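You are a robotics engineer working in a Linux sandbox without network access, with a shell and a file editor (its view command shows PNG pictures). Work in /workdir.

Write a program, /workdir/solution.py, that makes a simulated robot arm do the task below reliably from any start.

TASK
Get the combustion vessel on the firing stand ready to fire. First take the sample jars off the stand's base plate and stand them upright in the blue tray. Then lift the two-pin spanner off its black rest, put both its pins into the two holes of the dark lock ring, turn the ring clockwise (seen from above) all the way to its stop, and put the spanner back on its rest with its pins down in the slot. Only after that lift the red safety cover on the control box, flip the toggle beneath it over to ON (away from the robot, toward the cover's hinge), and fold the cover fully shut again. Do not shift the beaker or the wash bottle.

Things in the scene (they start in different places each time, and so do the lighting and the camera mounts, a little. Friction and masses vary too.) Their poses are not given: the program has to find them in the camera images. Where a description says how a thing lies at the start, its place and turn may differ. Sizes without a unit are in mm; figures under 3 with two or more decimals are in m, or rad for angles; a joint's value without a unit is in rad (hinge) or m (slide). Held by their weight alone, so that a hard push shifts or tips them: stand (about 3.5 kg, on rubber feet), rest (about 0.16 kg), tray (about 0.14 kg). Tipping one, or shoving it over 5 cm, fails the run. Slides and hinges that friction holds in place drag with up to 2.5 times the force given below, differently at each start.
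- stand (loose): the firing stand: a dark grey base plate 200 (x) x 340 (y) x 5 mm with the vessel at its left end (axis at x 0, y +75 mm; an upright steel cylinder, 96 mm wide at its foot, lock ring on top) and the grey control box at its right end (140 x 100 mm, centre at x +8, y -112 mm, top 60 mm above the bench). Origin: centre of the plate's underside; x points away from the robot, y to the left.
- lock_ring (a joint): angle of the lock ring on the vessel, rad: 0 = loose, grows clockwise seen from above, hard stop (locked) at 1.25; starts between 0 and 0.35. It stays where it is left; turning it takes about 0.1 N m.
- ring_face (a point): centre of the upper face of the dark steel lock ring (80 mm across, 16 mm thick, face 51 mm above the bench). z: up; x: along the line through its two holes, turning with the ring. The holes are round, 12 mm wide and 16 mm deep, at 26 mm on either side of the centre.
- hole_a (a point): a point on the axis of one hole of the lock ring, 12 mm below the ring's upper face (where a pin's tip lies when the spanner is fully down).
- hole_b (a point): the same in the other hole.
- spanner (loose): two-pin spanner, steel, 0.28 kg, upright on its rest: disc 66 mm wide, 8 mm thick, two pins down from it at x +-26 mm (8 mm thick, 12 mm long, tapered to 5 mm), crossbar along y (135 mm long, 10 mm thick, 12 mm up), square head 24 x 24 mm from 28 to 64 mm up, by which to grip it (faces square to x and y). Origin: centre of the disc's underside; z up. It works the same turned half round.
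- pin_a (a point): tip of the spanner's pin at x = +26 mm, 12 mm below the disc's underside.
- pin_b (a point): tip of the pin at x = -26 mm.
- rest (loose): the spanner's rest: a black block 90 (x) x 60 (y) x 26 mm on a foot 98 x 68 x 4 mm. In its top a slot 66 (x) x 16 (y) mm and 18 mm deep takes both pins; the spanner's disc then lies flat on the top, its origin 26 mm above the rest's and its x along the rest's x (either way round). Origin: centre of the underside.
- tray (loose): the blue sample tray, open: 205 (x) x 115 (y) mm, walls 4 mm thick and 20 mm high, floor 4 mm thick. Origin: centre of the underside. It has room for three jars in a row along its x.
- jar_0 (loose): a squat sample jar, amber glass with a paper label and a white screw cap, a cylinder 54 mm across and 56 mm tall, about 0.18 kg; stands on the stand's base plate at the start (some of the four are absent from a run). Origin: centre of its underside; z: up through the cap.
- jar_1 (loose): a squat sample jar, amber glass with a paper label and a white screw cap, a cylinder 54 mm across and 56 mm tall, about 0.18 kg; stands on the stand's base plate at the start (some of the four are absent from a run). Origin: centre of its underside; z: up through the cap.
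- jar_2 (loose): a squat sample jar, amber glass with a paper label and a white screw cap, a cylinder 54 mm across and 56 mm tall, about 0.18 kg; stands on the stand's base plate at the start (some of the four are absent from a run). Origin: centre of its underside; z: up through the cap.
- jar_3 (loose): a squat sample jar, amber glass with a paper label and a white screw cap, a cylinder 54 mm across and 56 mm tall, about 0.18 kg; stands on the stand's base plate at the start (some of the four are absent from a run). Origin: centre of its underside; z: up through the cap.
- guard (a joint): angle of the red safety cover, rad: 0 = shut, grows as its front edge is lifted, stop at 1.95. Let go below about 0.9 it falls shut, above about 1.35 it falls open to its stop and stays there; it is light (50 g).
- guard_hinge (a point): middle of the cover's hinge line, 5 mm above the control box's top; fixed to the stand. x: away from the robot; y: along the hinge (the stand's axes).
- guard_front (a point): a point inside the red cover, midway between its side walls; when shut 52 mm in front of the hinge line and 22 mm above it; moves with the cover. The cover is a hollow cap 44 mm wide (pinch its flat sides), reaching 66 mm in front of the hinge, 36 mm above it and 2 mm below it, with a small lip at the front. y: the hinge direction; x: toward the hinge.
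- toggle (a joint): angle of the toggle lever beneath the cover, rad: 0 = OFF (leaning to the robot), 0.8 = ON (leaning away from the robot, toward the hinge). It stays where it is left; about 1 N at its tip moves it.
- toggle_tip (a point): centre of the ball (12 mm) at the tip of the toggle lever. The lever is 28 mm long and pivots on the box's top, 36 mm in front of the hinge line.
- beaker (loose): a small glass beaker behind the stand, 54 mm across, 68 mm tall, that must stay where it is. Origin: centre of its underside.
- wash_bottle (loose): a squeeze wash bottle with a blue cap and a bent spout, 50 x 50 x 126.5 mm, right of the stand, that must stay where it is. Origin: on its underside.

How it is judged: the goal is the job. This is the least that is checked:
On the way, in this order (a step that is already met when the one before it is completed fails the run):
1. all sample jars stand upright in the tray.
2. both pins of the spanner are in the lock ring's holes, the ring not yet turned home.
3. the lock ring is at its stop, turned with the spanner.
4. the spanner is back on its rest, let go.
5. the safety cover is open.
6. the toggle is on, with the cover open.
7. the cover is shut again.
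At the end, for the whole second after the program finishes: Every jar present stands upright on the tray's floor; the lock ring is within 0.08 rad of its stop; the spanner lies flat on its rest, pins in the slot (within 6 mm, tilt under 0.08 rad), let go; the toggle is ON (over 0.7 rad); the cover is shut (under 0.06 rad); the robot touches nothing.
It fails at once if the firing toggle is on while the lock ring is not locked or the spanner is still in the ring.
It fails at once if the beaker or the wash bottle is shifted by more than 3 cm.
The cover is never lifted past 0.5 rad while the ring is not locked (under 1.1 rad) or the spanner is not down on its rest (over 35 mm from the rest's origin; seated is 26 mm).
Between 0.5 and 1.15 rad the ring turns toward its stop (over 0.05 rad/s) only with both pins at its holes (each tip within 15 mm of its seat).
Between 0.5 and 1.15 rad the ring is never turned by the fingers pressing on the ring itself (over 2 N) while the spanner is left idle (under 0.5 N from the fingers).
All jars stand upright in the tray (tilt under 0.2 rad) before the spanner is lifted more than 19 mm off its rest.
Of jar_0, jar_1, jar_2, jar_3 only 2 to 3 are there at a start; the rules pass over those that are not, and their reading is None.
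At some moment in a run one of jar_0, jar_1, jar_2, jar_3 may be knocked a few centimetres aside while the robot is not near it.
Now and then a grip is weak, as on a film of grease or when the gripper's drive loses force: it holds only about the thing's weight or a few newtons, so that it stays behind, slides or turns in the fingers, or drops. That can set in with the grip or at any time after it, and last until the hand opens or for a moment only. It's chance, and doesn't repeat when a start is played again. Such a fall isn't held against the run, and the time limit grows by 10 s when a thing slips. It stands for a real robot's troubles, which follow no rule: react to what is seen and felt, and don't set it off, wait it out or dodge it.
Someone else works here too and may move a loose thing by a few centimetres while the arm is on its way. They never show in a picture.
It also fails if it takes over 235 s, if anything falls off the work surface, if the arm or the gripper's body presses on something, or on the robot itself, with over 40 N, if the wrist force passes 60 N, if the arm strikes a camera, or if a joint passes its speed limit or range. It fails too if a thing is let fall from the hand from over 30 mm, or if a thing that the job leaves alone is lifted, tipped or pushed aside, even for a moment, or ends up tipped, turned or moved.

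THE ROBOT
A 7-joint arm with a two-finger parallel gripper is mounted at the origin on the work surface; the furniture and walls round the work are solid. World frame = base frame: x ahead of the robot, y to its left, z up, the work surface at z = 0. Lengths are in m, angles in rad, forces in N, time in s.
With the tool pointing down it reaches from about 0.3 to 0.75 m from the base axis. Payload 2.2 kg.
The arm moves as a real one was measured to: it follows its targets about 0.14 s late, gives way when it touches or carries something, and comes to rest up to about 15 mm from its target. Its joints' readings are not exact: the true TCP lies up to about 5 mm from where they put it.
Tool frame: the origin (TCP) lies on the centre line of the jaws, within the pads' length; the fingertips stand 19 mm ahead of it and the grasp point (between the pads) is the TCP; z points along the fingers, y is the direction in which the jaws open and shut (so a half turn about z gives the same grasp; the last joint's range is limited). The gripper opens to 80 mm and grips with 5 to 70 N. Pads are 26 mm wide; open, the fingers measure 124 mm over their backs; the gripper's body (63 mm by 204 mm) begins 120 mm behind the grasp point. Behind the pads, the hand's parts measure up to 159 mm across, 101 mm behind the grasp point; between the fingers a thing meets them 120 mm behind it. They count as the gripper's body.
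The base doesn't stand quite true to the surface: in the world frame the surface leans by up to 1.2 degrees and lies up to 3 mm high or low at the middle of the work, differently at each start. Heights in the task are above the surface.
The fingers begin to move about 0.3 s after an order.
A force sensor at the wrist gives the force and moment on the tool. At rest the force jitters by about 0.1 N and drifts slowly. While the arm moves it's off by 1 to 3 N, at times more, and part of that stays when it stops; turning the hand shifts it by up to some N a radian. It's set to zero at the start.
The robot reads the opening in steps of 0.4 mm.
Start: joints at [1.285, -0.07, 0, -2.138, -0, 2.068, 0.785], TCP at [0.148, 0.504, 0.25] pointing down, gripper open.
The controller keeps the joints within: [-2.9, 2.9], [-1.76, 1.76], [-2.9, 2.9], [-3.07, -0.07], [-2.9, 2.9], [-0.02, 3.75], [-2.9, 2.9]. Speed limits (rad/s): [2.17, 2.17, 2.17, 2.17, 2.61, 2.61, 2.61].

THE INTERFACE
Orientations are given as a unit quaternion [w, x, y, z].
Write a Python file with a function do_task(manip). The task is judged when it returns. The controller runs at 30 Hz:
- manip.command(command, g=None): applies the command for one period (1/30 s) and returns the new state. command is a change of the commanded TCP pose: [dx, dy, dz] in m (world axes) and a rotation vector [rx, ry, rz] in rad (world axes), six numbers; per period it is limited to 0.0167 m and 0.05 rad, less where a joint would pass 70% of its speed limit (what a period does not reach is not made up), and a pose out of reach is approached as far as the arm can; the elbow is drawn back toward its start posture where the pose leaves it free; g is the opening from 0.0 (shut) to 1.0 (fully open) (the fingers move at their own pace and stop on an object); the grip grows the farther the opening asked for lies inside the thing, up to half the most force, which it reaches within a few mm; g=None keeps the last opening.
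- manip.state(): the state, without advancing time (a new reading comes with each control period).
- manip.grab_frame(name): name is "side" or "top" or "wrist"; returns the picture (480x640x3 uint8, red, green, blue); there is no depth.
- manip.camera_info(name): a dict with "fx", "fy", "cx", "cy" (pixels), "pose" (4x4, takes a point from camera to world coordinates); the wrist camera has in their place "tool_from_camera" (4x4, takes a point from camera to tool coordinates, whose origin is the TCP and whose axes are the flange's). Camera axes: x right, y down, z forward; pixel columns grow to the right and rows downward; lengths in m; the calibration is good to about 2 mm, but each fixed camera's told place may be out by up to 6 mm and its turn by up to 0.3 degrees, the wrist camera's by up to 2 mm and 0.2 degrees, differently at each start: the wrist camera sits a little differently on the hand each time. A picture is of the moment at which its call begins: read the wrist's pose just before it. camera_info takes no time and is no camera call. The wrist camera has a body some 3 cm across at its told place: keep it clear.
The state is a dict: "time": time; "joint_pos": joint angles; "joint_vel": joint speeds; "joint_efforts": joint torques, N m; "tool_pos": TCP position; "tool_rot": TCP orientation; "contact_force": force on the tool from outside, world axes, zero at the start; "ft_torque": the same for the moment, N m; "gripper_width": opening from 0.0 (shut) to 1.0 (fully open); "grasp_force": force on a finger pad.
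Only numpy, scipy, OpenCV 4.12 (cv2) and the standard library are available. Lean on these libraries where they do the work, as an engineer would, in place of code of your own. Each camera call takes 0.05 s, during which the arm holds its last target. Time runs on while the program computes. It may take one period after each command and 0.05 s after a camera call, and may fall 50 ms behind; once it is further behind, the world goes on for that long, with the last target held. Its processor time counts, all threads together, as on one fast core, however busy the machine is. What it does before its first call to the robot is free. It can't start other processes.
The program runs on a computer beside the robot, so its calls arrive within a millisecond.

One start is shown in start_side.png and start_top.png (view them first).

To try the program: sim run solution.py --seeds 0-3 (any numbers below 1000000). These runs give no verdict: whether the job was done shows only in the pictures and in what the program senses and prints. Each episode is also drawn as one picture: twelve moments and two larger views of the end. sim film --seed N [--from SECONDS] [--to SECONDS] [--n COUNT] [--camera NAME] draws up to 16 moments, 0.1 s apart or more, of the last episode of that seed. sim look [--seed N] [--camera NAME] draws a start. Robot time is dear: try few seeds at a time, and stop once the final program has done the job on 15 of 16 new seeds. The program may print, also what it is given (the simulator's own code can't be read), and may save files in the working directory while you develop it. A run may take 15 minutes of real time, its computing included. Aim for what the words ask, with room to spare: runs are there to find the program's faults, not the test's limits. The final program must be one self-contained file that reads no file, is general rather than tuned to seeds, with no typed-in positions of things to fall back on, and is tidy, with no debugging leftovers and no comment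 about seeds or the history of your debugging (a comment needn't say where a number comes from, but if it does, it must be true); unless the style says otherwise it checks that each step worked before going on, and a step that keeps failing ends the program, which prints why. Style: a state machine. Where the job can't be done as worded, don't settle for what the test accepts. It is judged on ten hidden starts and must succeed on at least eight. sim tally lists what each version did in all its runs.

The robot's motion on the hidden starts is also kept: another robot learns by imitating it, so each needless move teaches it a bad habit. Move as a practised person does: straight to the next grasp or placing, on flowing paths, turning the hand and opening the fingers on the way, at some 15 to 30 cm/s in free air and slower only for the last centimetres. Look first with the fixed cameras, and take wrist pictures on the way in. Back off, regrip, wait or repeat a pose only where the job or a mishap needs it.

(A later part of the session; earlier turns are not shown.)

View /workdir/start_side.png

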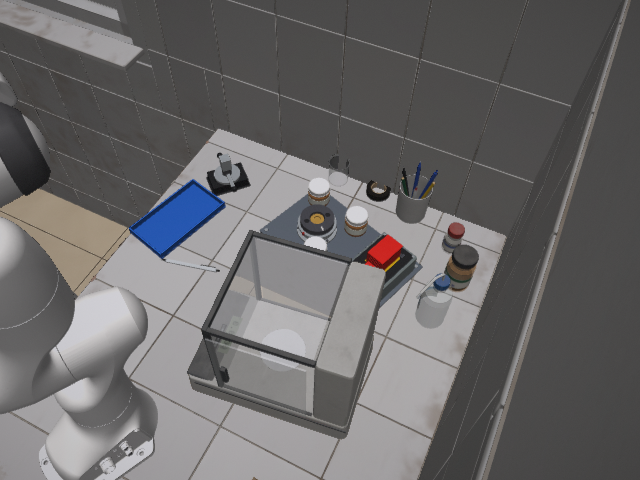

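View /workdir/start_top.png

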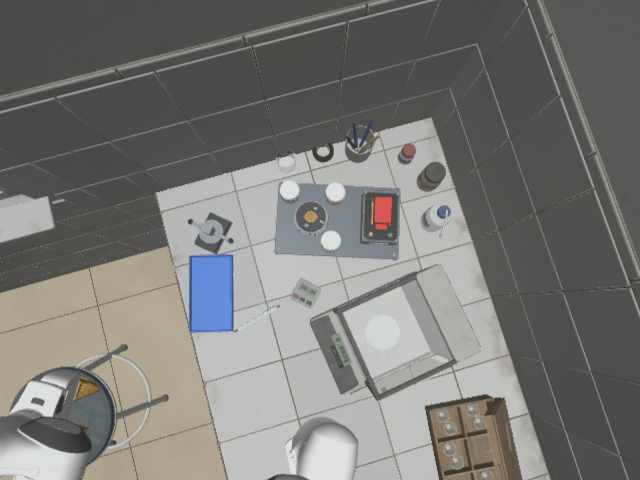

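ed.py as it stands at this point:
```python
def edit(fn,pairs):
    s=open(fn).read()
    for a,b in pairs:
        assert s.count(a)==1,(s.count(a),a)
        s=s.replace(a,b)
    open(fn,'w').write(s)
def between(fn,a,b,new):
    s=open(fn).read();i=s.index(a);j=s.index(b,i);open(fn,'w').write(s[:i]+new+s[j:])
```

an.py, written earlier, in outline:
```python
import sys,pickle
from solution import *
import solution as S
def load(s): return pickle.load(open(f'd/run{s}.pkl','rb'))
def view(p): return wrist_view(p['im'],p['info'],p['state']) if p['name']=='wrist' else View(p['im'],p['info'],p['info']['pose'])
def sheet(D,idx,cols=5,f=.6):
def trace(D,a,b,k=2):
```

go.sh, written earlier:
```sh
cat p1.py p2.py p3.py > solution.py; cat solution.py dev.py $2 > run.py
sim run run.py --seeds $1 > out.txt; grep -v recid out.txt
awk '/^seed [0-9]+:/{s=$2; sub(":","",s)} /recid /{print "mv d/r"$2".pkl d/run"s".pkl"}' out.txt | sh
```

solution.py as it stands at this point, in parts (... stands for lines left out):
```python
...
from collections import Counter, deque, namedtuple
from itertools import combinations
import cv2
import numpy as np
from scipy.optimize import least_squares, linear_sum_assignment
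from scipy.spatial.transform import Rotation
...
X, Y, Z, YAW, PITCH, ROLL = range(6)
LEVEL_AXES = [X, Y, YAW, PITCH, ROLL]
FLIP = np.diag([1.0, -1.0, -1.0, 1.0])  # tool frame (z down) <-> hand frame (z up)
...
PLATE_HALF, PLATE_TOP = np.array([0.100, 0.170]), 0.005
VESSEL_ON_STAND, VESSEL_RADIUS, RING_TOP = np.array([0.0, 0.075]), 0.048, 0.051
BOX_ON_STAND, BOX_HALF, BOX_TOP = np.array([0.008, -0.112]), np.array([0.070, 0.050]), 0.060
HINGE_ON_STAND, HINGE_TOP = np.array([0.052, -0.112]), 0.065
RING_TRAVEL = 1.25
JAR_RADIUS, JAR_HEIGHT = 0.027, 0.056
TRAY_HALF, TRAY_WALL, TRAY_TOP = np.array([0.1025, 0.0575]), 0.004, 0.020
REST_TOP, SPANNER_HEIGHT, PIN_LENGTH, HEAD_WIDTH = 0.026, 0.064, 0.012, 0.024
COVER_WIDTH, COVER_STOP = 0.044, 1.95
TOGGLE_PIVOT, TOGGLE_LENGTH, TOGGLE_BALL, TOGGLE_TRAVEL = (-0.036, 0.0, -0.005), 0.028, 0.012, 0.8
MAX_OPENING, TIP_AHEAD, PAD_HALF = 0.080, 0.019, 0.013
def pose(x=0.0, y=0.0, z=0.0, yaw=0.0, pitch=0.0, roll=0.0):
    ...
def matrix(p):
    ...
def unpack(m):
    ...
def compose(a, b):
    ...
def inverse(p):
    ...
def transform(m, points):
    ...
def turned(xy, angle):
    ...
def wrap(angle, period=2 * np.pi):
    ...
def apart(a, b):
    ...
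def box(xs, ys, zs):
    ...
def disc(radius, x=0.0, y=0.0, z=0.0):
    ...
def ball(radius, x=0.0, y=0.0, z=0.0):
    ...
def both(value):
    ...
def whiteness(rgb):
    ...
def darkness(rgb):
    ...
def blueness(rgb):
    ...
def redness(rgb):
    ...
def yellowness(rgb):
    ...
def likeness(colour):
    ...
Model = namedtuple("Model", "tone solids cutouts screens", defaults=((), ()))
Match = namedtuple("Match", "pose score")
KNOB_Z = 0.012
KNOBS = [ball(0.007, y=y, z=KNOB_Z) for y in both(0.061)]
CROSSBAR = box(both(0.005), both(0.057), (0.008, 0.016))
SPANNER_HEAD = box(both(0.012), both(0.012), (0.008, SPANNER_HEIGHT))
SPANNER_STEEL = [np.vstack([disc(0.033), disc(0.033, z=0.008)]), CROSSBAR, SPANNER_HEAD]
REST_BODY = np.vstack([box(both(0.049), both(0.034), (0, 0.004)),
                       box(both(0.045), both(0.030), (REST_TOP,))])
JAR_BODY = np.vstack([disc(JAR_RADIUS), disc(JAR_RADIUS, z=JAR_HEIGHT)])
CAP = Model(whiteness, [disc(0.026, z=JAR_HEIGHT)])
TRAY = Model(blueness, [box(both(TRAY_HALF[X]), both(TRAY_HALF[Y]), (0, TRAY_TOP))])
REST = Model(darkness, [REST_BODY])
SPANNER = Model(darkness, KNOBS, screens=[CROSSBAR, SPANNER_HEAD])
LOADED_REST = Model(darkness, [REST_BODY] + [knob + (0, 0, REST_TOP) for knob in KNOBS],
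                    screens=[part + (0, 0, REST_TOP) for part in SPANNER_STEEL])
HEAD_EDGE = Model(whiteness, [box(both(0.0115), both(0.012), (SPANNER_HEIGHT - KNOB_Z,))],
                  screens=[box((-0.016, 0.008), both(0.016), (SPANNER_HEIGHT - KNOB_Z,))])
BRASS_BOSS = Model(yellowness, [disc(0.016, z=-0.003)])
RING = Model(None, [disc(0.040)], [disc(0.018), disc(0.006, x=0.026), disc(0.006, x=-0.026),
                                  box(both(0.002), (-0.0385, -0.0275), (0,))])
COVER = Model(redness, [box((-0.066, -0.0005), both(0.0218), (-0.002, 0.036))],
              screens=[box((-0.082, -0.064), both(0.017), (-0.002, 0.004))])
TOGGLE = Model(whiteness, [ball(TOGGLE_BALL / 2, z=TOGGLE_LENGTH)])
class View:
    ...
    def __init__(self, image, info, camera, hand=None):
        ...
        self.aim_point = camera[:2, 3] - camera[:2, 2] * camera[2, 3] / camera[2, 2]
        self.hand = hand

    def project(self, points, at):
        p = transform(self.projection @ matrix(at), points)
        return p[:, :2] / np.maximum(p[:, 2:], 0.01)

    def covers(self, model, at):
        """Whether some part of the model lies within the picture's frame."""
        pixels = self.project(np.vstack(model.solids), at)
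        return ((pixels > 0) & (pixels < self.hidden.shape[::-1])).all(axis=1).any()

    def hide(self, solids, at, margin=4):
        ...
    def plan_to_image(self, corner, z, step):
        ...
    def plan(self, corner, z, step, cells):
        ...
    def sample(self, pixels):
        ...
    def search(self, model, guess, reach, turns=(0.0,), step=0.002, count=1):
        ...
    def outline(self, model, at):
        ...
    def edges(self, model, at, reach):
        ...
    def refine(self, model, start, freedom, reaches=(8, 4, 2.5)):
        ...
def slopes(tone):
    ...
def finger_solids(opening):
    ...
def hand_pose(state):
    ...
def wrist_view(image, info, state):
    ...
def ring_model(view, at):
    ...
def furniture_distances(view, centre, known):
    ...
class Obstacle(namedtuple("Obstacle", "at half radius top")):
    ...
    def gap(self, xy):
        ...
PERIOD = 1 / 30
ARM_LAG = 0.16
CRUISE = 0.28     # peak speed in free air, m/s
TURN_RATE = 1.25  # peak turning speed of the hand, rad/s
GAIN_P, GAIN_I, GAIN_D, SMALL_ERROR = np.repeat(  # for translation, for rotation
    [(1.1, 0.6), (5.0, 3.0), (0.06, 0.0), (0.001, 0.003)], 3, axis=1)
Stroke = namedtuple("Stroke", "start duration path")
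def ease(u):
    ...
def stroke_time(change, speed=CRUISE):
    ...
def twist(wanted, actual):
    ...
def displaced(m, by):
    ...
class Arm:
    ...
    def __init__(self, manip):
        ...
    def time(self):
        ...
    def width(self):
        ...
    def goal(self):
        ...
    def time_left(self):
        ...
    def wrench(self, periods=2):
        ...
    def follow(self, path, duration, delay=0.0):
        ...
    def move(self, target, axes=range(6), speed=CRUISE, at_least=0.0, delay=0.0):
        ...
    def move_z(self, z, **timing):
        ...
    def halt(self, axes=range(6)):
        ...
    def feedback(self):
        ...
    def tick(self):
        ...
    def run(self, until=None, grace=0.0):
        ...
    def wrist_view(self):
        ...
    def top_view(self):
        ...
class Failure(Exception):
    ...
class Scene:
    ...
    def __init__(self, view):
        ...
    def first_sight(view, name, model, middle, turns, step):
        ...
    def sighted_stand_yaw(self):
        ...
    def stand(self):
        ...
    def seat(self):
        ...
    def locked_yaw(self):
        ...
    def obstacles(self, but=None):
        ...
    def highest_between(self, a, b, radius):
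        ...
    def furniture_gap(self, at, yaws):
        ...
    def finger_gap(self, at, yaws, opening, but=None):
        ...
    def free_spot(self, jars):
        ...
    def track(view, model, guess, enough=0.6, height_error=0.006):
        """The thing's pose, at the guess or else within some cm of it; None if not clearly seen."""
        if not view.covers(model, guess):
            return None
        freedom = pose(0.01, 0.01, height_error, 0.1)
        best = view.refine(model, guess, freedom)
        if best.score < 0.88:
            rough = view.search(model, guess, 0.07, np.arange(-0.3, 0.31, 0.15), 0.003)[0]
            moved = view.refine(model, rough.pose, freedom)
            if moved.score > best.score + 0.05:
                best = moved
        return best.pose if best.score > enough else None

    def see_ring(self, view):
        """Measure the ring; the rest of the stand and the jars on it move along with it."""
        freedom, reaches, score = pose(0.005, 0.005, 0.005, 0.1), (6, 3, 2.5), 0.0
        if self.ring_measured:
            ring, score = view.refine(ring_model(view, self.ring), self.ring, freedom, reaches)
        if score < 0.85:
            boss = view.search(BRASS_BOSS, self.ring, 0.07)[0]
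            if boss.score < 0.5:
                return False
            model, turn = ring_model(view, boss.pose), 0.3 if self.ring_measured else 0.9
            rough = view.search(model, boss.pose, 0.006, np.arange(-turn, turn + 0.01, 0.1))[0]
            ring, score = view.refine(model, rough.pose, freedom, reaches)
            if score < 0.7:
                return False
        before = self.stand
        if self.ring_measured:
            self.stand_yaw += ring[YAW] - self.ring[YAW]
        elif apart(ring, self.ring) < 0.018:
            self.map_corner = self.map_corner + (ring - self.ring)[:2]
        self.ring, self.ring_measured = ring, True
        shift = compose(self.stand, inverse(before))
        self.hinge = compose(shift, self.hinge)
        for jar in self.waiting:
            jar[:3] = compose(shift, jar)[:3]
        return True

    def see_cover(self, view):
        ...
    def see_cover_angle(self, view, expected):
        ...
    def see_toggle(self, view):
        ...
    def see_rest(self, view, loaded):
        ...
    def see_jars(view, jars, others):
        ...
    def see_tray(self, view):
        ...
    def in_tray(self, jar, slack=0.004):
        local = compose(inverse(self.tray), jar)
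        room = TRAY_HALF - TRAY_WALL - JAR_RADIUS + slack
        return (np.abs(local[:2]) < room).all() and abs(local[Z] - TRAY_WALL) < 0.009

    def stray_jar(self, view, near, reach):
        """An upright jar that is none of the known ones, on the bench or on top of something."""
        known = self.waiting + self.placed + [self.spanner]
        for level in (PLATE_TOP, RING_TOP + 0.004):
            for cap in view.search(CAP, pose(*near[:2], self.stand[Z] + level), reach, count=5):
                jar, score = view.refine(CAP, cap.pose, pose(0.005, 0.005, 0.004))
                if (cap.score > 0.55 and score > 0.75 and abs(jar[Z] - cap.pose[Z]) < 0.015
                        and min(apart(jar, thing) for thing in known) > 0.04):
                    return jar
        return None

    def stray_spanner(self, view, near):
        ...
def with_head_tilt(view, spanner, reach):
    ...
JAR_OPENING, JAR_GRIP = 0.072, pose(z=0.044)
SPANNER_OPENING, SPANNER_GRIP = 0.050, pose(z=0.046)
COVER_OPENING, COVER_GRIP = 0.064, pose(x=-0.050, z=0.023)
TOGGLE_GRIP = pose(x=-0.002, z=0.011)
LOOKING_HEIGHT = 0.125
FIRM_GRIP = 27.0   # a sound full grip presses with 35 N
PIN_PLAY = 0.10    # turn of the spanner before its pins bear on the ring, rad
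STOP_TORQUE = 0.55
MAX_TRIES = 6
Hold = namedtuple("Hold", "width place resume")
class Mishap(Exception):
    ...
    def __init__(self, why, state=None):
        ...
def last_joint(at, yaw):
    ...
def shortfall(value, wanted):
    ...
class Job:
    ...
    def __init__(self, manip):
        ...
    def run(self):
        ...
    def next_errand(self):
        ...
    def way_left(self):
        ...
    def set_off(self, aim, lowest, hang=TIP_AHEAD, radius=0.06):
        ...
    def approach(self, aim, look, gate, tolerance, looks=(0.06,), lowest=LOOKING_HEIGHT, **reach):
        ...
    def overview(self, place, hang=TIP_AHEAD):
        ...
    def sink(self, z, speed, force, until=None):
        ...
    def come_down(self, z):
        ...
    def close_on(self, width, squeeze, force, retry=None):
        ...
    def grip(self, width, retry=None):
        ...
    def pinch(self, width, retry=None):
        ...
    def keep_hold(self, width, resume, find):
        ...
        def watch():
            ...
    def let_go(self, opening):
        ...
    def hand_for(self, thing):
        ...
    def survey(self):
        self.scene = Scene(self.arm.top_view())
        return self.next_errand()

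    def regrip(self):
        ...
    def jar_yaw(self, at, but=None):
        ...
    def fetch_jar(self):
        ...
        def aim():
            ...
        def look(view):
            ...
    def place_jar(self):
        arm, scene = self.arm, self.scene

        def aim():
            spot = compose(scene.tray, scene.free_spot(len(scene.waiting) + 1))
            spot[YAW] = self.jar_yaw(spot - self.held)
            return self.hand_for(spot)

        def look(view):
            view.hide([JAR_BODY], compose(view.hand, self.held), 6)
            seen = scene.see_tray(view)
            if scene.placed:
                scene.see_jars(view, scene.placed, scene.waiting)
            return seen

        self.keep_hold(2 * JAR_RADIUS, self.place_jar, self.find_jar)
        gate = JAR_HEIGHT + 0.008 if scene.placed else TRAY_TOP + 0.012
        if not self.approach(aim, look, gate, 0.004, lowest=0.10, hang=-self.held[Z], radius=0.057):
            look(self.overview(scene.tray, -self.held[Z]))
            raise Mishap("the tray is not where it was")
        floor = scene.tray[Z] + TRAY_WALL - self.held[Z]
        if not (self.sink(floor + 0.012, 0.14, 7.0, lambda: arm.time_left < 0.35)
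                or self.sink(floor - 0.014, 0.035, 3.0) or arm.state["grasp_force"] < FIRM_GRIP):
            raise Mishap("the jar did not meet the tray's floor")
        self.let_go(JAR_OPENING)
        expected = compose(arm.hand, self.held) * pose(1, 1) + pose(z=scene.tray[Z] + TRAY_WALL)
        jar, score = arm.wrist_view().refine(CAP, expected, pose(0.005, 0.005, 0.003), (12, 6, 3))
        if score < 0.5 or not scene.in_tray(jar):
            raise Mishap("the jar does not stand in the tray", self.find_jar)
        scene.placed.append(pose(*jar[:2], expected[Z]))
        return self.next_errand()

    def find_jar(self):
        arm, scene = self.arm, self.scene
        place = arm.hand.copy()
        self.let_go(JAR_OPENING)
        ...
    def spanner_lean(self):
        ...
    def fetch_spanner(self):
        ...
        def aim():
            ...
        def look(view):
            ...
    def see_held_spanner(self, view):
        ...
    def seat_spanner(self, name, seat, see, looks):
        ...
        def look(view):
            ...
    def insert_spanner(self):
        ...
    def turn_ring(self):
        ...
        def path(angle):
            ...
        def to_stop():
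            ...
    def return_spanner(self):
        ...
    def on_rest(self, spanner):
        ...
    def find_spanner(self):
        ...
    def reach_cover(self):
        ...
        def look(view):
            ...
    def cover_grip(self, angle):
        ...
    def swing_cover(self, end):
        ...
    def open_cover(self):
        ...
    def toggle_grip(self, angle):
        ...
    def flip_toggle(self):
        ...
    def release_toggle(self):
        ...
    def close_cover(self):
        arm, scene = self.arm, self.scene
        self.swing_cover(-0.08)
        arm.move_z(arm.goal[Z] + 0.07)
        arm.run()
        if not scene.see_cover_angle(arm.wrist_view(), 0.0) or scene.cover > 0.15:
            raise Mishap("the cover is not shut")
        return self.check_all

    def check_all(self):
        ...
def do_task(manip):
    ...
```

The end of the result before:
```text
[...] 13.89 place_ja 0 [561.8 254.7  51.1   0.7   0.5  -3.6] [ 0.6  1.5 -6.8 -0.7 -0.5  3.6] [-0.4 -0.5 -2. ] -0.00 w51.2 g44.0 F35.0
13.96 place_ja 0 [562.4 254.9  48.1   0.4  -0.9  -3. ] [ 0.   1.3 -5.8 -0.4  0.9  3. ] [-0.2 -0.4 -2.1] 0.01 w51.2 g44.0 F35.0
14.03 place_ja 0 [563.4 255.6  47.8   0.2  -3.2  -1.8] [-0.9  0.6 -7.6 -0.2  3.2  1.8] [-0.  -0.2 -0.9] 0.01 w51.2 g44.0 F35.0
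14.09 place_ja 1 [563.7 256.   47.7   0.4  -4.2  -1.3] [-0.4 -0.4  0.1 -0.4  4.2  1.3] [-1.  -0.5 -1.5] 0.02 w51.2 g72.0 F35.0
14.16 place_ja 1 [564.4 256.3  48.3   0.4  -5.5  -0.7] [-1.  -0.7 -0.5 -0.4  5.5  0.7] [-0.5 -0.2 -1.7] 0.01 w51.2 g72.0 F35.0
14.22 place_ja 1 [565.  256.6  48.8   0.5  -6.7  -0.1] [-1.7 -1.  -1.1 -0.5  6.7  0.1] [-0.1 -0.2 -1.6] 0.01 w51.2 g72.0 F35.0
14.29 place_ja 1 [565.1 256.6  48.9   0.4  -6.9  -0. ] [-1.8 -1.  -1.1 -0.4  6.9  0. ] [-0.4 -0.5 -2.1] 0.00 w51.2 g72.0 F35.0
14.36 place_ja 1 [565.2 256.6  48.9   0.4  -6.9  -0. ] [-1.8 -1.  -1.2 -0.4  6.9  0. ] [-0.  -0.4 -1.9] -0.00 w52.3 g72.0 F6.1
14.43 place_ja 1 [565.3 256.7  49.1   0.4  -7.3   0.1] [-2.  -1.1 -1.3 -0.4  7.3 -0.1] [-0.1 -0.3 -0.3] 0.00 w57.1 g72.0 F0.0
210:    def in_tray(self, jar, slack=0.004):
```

```bash
cd /workdir; python3 - <<'E'
from ed import *
between('p1.py','    def covers','    def hide','''    def share_in_sight(self, model, at):
        points, _ = self.outline(model, at)
        return self.sample(self.project(points, at)[None])[1].mean() if len(points) else 0.0

''')
edit('p3.py',[('''        if not view.covers(model, guess):
            return None
''','''        if view.share_in_sight(model, guess) < 0.05:
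            return None
'''),
('''        freedom, reaches, score = pose(0.005, 0.005, 0.005, 0.1), (6, 3, 2.5), 0.0
''','''        in_full_view = view.share_in_sight(RING, self.ring) > 0.85  # else its height is not to be trusted
        freedom, reaches, score = pose(0.005, 0.005, 0.005 * in_full_view, 0.1), (6, 3, 2.5), 0.0
'''),
('abs(local[Z] - TRAY_WALL) < 0.009','abs(local[Z] - TRAY_WALL) < 0.012'),
('''            for cap in view.search(CAP, pose(*near[:2], self.stand[Z] + level), reach, count=5):
                jar, score = view.refine(CAP, cap.pose, pose(0.005, 0.005, 0.004))
                if (cap.score > 0.55 and score > 0.75 and abs(jar[Z] - cap.pose[Z]) < 0.015
                        and min(apart(jar, thing) for thing in known) > 0.04):
                    return jar
''','''            for cap in view.search(CAP, pose(*near[:2], self.stand[Z] + level), reach, count=5):
                jar, score = view.refine(CAP, cap.pose, pose(0.005, 0.005))
                if cap.score > 0.5 and score > 0.7 and min(apart(jar, thing) for thing in known) > 0.04:
                    return jar
''')])
between('p4.py','        floor = scene.tray[Z] + TRAY_WALL - self.held[Z]','        return self.next_errand()\n\n    def find_jar','''        floor = scene.tray[Z] + TRAY_WALL - self.held[Z]
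        if not (self.sink(floor + 0.012, 0.14, 7.0, lambda: arm.time_left < 0.35)
                or self.sink(floor - 0.014, 0.035, 3.0) or arm.state["grasp_force"] < FIRM_GRIP
                or self.sink(floor - 0.035, 0.035, 3.0)):
            raise Mishap("the jar did not meet the tray's floor")
        if arm.hand[Z] > floor + 0.012 and arm.state["grasp_force"] > FIRM_GRIP:
            self.held[Z] -= min(arm.hand[Z] - floor, 0.025)
            look(self.overview(scene.tray, -self.held[Z]))
            raise Mishap("the jar met something above the tray's floor")
        self.let_go(JAR_OPENING)
        expected = compose(arm.hand, self.held) * pose(1, 1, 1)
        jar, score = arm.wrist_view().refine(CAP, expected, pose(0.005, 0.005), (10, 5, 3))
        if score < 0.35 or not scene.in_tray(jar):
            raise Mishap("the jar does not stand in the tray", self.find_jar)
        scene.placed.append(pose(*jar[:2], scene.tray[Z] + TRAY_WALL))
''')
edit('p4.py',[('scene.cover > 0.15','scene.cover > 0.2')])
E
cat p1.py p2.py p3.py p4.py > solution.py
cat > t10.py <<'E'
from an import *
for s in (4,5,6,7,8,9):
    D=load(s);P=D['pics'];o=[]
    for p in P:
        if p['phase']=='place_jar' and len(p['fits'])==1 and p['fits'][0][0]=='CAP':
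            v=view(p);f=p['fits'][0][1]
            o.append([round(float(v.refine(CAP,pose(*v.hand[:2],v.hand[2]-z),pose(.005,.005),(10,5,3)).score),2) for z in (.036,.040,.044,.048,.052)])
    print(s,o)
    print('   ',[(round(float(f[1][2])*1e3,1),round(float(view(p).share_in_sight(RING,f[1])),2)) for p in P for f in p['fits'] if f[0]=='RING' and f[2]>.7])
E
python3 t10.py
cat > hook.py <<'E'
# forced drops, development only
_H={'n':{}, 'until':-1,'rng':np.random.default_rng()}
def HOOK(r,g):
    a=r.job.arm;j=r.job;t=a.time
    if t<_H['until']: return _H['g']
    if r.name in DROPS and j.hold is not None and a.watch and g*80<45:
        key=(r.name,len(j.scene.placed))
        if key not in _H['n']:
            _H['n'][key]=_H['rng'].uniform(*DROPS[r.name])
        f=_H['n'][key]
        if f is not None and apart(a.hand,j.hold.place)>0.002 and apart(a.hand,j.hold.place)>f*apart(a.goal,j.hold.place):
            _H['n'][key]=None;_H['until']=t+.25;_H['g']=(j.hold.width+.003)/.08;print('%.1f FORCED DROP'%t,r.name,round(f,2));return _H['g']
    return g
E
(cat hook.py; echo "DROPS={'place_jar':(0,.5)}") > hj.py;(cat hook.py; echo "DROPS={'insert_spanner':(0,.4),'return_spanner':(0,.5)}") > hs.py
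sh go.sh 10 hj.py; python3 an.py 10 | grep -v COVER | head -90
```

View /workdir/pics/a.png

```text
4 [[0.4, 0.52, 1.0, 0.5, 0.51], [0.37, 0.44, 0.73, 0.99, 0.33]]
    [(51.0, 0.82), (49.8, 0.99), (51.0, 0.92), (50.9, 1.0), (50.2, 1.0), (48.9, 0.94), (47.7, 1.0), (48.4, 0.96)]
5 [[0.0, 0.19, 0.57, 1.0, 0.5], [0.41, 0.96, 0.27, 0.47, 0.48]]
    [(48.2, 1.0), (49.0, 1.0), (48.7, 1.0), (47.7, 0.97), (48.3, 0.94)]
6 [[0.55, 1.0, 0.46, 0.48, 0.47], [0.34, 0.43, 0.69, 0.99, 0.27], [0.44, 0.64, 0.88, 0.55, 0.48]]
    [(51.5, 0.6), (50.1, 0.94), (54.7, 0.72), (50.1, 1.0), (50.9, 1.0), (50.3, 0.39), (50.0, 1.0), (49.7, 0.94), (50.1, 0.78), (52.4, 0.74)]
7 [[0.45, 0.99, 0.81, 0.14, 0.46], [0.43, 0.44, 0.99, 0.81, 0.48]]
    [(51.7, 0.41), (52.9, 0.45), (53.4, 0.5), (53.9, 0.87), (51.2, 0.62), (51.1, 1.0), (51.1, 0.94), (50.8, 0.9), (52.3, 0.82)]
8 [[0.56, 1.0, 0.51, 0.5, 0.49], [0.35, 0.49, 0.69, 1.0, 0.51], [0.41, 0.68, 0.54, 0.51, 0.5], [0.45, 0.42, 0.54, 0.53, 0.54]]
    [(47.7, 0.9), (46.2, 1.0), (50.4, 0.91), (49.0, 0.83), (50.0, 0.79), (48.4, 1.0), (48.4, 1.0), (47.3, 1.0), (46.4, 0.82), (44.8, 0.92), (48.2, 0.79), (48.0, 0.26)]
9 [[0.46, 1.0, 0.51, 0.46, 0.24], [0.37, 0.36, 0.46, 0.82, 0.53], [0.43, 0.96, 0.58, 0.44, 0.45]]
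    [(47.9, 0.86), (45.5, 1.0), (51.4, 0.94), (51.4, 0.94), (43.4, 1.0), (44.3, 1.0), (45.1, 0.58), (44.9, 0.58), (43.5, 1.0), (45.4, 0.92), (42.2, 1.0), (47.7, 0.83)]
seed 10: ran (42.23 s, 1.4 s of it while the program computed)
  peaks (forces smoothed over 0.04 s; joint_speed as a share of its limit): {'wrist_N': 3.33, 'joint_speed': 0.43}; upsets: ['jar_1 knocked at 14.0 s']
  printed:
    5.4 FORCED DROP place_jar 0.18
    6.1 s, place_jar: the thing slipped out of the fingers
    8.4 s, fetch_jar: the jar is not where it was
    9.9 s, fetch_jar: the jar is not where it was
    10.9 s, find_jar: the lost jar is not to be seen standing anywhere
    12.8 s, find_jar: the lost jar is not to be seen standing anywhere
    15.3 s, fetch_jar: the jar is not where it was
    21.4 FORCED DROP place_jar 0.49
    22.1 s, place_jar: the thing slipped out of the fingers
    25.9 s, fetch_jar: the jar is not where it was
    33.9 FORCED DROP place_jar 0.42
    34.6 s, place_jar: the thing slipped out of the fingers
    36.3 s, find_jar: the lost jar is not to be seen standing anywhere
    37.5 s, find_jar: the lost jar is not to be seen standing anywhere
    39.3 s, find_jar: the lost jar is not to be seen standing anywhere
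    40.5 s, find_jar: the lost jar is not to be seen standing anywhere
    Stopped: find_jar keeps failing: the lost jar is not to be seen standing anywhere
    end 40.7
seed 10 drawn, picture: /workdir/pics/film_26_10.png
1 run
0.00 survey
0.23 fetch_jar
4.47 place_jar
6.07 find_jar
8.07 fetch_jar
8.47 find_jar
9.63 fetch_jar
9.97 find_jar
11.16 find_jar
13.00 find_jar
14.12 fetch_jar
15.38 find_jar
16.90 fetch_jar
19.90 place_jar
22.13 find_jar
24.05 fetch_jar
25.95 find_jar
27.38 fetch_jar
32.32 place_jar
34.60 find_jar
36.55 find_jar
37.73 find_jar
39.57 find_jar
0 0.0 TRAY [404.4 289.2   0.   90.8   0.    0. ] 1.00
0 0.0 LOADED_REST [566.1 285.    0.   39.8   0.    0. ] 0.95
0 0.0 BRASS_BOSS [589.1  58.2  51.    0.    0.    0. ] 1.00
1 2.7 RING [ 584.3   56.9   51.  -524.9    0.     0. ] 0.96
1 2.7 CAP [524.3 125.5   5.    0.    0.    0. ] 0.90
2 3.2 RING [ 584.3   56.7   47.8 -518.5    0.     0. ] 0.98
2 3.2 CAP [545.3 -20.2   1.8   0.    0.    0. ] 1.00
2 3.2 CAP [525.4 124.    1.8   0.    0.    0. ] 0.74
3 5.5 TRAY [404.4 289.2   0.   90.8   0.    0. ] 0.00
3 5.5 TRAY [396.6 285.6  -2.3  94.4   0.    0. ] 0.90
4 5.9 TRAY [397.3 283.3  -1.   88.7   0.    0. ] 1.00
5 7.9 TRAY [400.1 287.2   0.7 155.    0.    0. ] 0.89
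5 7.9 CAP [550.4 278.7   1.8   0.    0.    0. ] 0.44
5 7.9 CAP [468.9 321.3   1.8   0.    0.    0. ] 0.36
5 7.9 CAP [547.1 197.7   1.8   0.    0.    0. ] 0.30
5 7.9 CAP [529.5 332.6   1.8   0.    0.    0. ] 0.20
5 7.9 CAP [485.9 214.8   1.8   0.    0.    0. ] 0.21
5 7.9 CAP [535.2 241.4  51.8   0.    0.    0. ] 0.29
5 7.9 CAP [383.1 404.6  51.8   0.    0.    0. ] 0.40
5 7.9 CAP [428.4 439.4  51.8   0.    0.    0. ] 0.42
5 7.9 CAP [520.4 341.1  51.8   0.    0.    0. ] 0.29
5 7.9 CAP [389.2 138.   51.8   0.    0.    0. ] 0.24
6 8.0 CAP [550.1 -18.5   1.8   0.    0.    0. ] 1.00
6 8.0 CAP [661.9 110.4   1.8   0.    0.    0. ] 0.96
6 8.0 CAP [432.2 289.3   1.8   0.    0.    0. ] 0.62
6 8.0 CAP [652.1 400.1   1.8   0.    0.    0. ] 0.58
6 8.0 CAP [560.9 272.3   1.8   0.    0.    0. ] 0.58
6 8.0 CAP [543.5 -18.7  51.8   0.    0.    0. ] 1.00
6 8.0 CAP [651.5 105.6  51.8   0.    0.    0. ] 0.96
6 8.0 CAP [432.  276.4  51.8   0.    0.    0. ] 0.75
7 8.1 RING [ 584.3   56.7   47.8 -518.5    0.     0. ] 0.00
7 8.1 CAP [549.1 278.5  18.5   0.    0.    0. ] 0.57
8 8.4 RING [ 584.3   56.7   47.8 -518.5    0.     0. ] 0.00
8 8.4 CAP [549.1 278.3  18.5   0.    0.    0. ] 0.59
9 9.5 TRAY [400.1 287.3  -0.2 153.9   0.    0. ] 0.89
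9 9.5 CAP [468.  322.4   1.8   0.    0.    0. ] 0.45
9 9.5 CAP [509.3 222.2   1.8   0.    0.    0. ] 0.25
9 9.5 CAP [325.4 445.5   1.8   0.    0.    0. ] 0.39
9 9.5 CAP [512.3 356.    1.8   0.    0.    0. ] 0.33
9 9.5 CAP [286.4 295.2   1.8   0.    0.    0. ] 0.24
9 9.5 CAP [494.  335.8  51.8   0.    0.    0. ] 0.43
9 9.5 CAP [400.2 436.   51.8   0.    0.    0. ] 0.40
9 9.5 CAP [412.9 212.5  51.8   0.    0.    0. ] 0.20
9 9.5 CAP [310.5 286.4  51.8   0.    0.    0. ] 0.23
9 9.5 CAP [354.7 401.1  51.8   0.    0.    0. ] 0.34
10 9.5 CAP [550.  -18.5   1.8   0.    0.    0. ] 1.00
10 9.5 CAP [661.9 110.5   1.8   0.    0.    0. ] 0.96
10 9.5 CAP [379.  280.8   1.8   0.    0.    0. ] 0.67
10 9.5 CAP [652.1 400.2   1.8   0.    0.    0. ] 0.58
10 9.5 CAP [560.8 272.4   1.8   0.    0.    0. ] 0.62
10 9.5 CAP [543.6 -18.7  51.8   0.    0.    0. ] 1.00
10 9.5 CAP [651.5 105.6  51.8   0.    0.    0. ] 0.96
10 9.5 CAP [380.5 269.   51.8   0.    0.    0. ] 0.71
11 9.6 RING [ 584.3   56.7   47.8 -518.5    0.     0. ] 0.00
12 9.9 RING [ 584.3   56.7   47.8 -518.5    0.     0. ] 0.00
13 10.9 TRAY [400.  287.3  -1.2 152.8   0.    0. ] 0.95
13 10.9 CAP [466.9 325.7   1.8   0.    0.    0. ] 0.40
13 10.9 CAP [316.5 169.6   1.8   0.    0.    0. ] 0.36
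13 10.9 CAP [282.4 295.2   1.8   0.    0.    0. ] 0.22
13 10.9 CAP [472.8 217.9   1.8   0.    0.    0. ] 0.19
13 10.9 CAP [299.  443.3   1.8   0.    0.    0. ] 0.29
13 10.9 CAP [326.8 186.9  51.8   0.    0.    0. ] 0.37
13 10.9 CAP [455.4 325.   51.8   0.    0.    0. ] 0.30
13 10.9 CAP [212.  262.   51.8   0.    0.    0. ] 0.27
13 10.9 CAP [401.3 211.1  51.8   0.    0.    0. ] 0.19
13 10.9 CAP [370.2 433.1  51.8   0.    0.    0. ] 0.45
14 11.0 CAP [550.1 -18.5   1.8   0.    0.    0. ] 1.00
```

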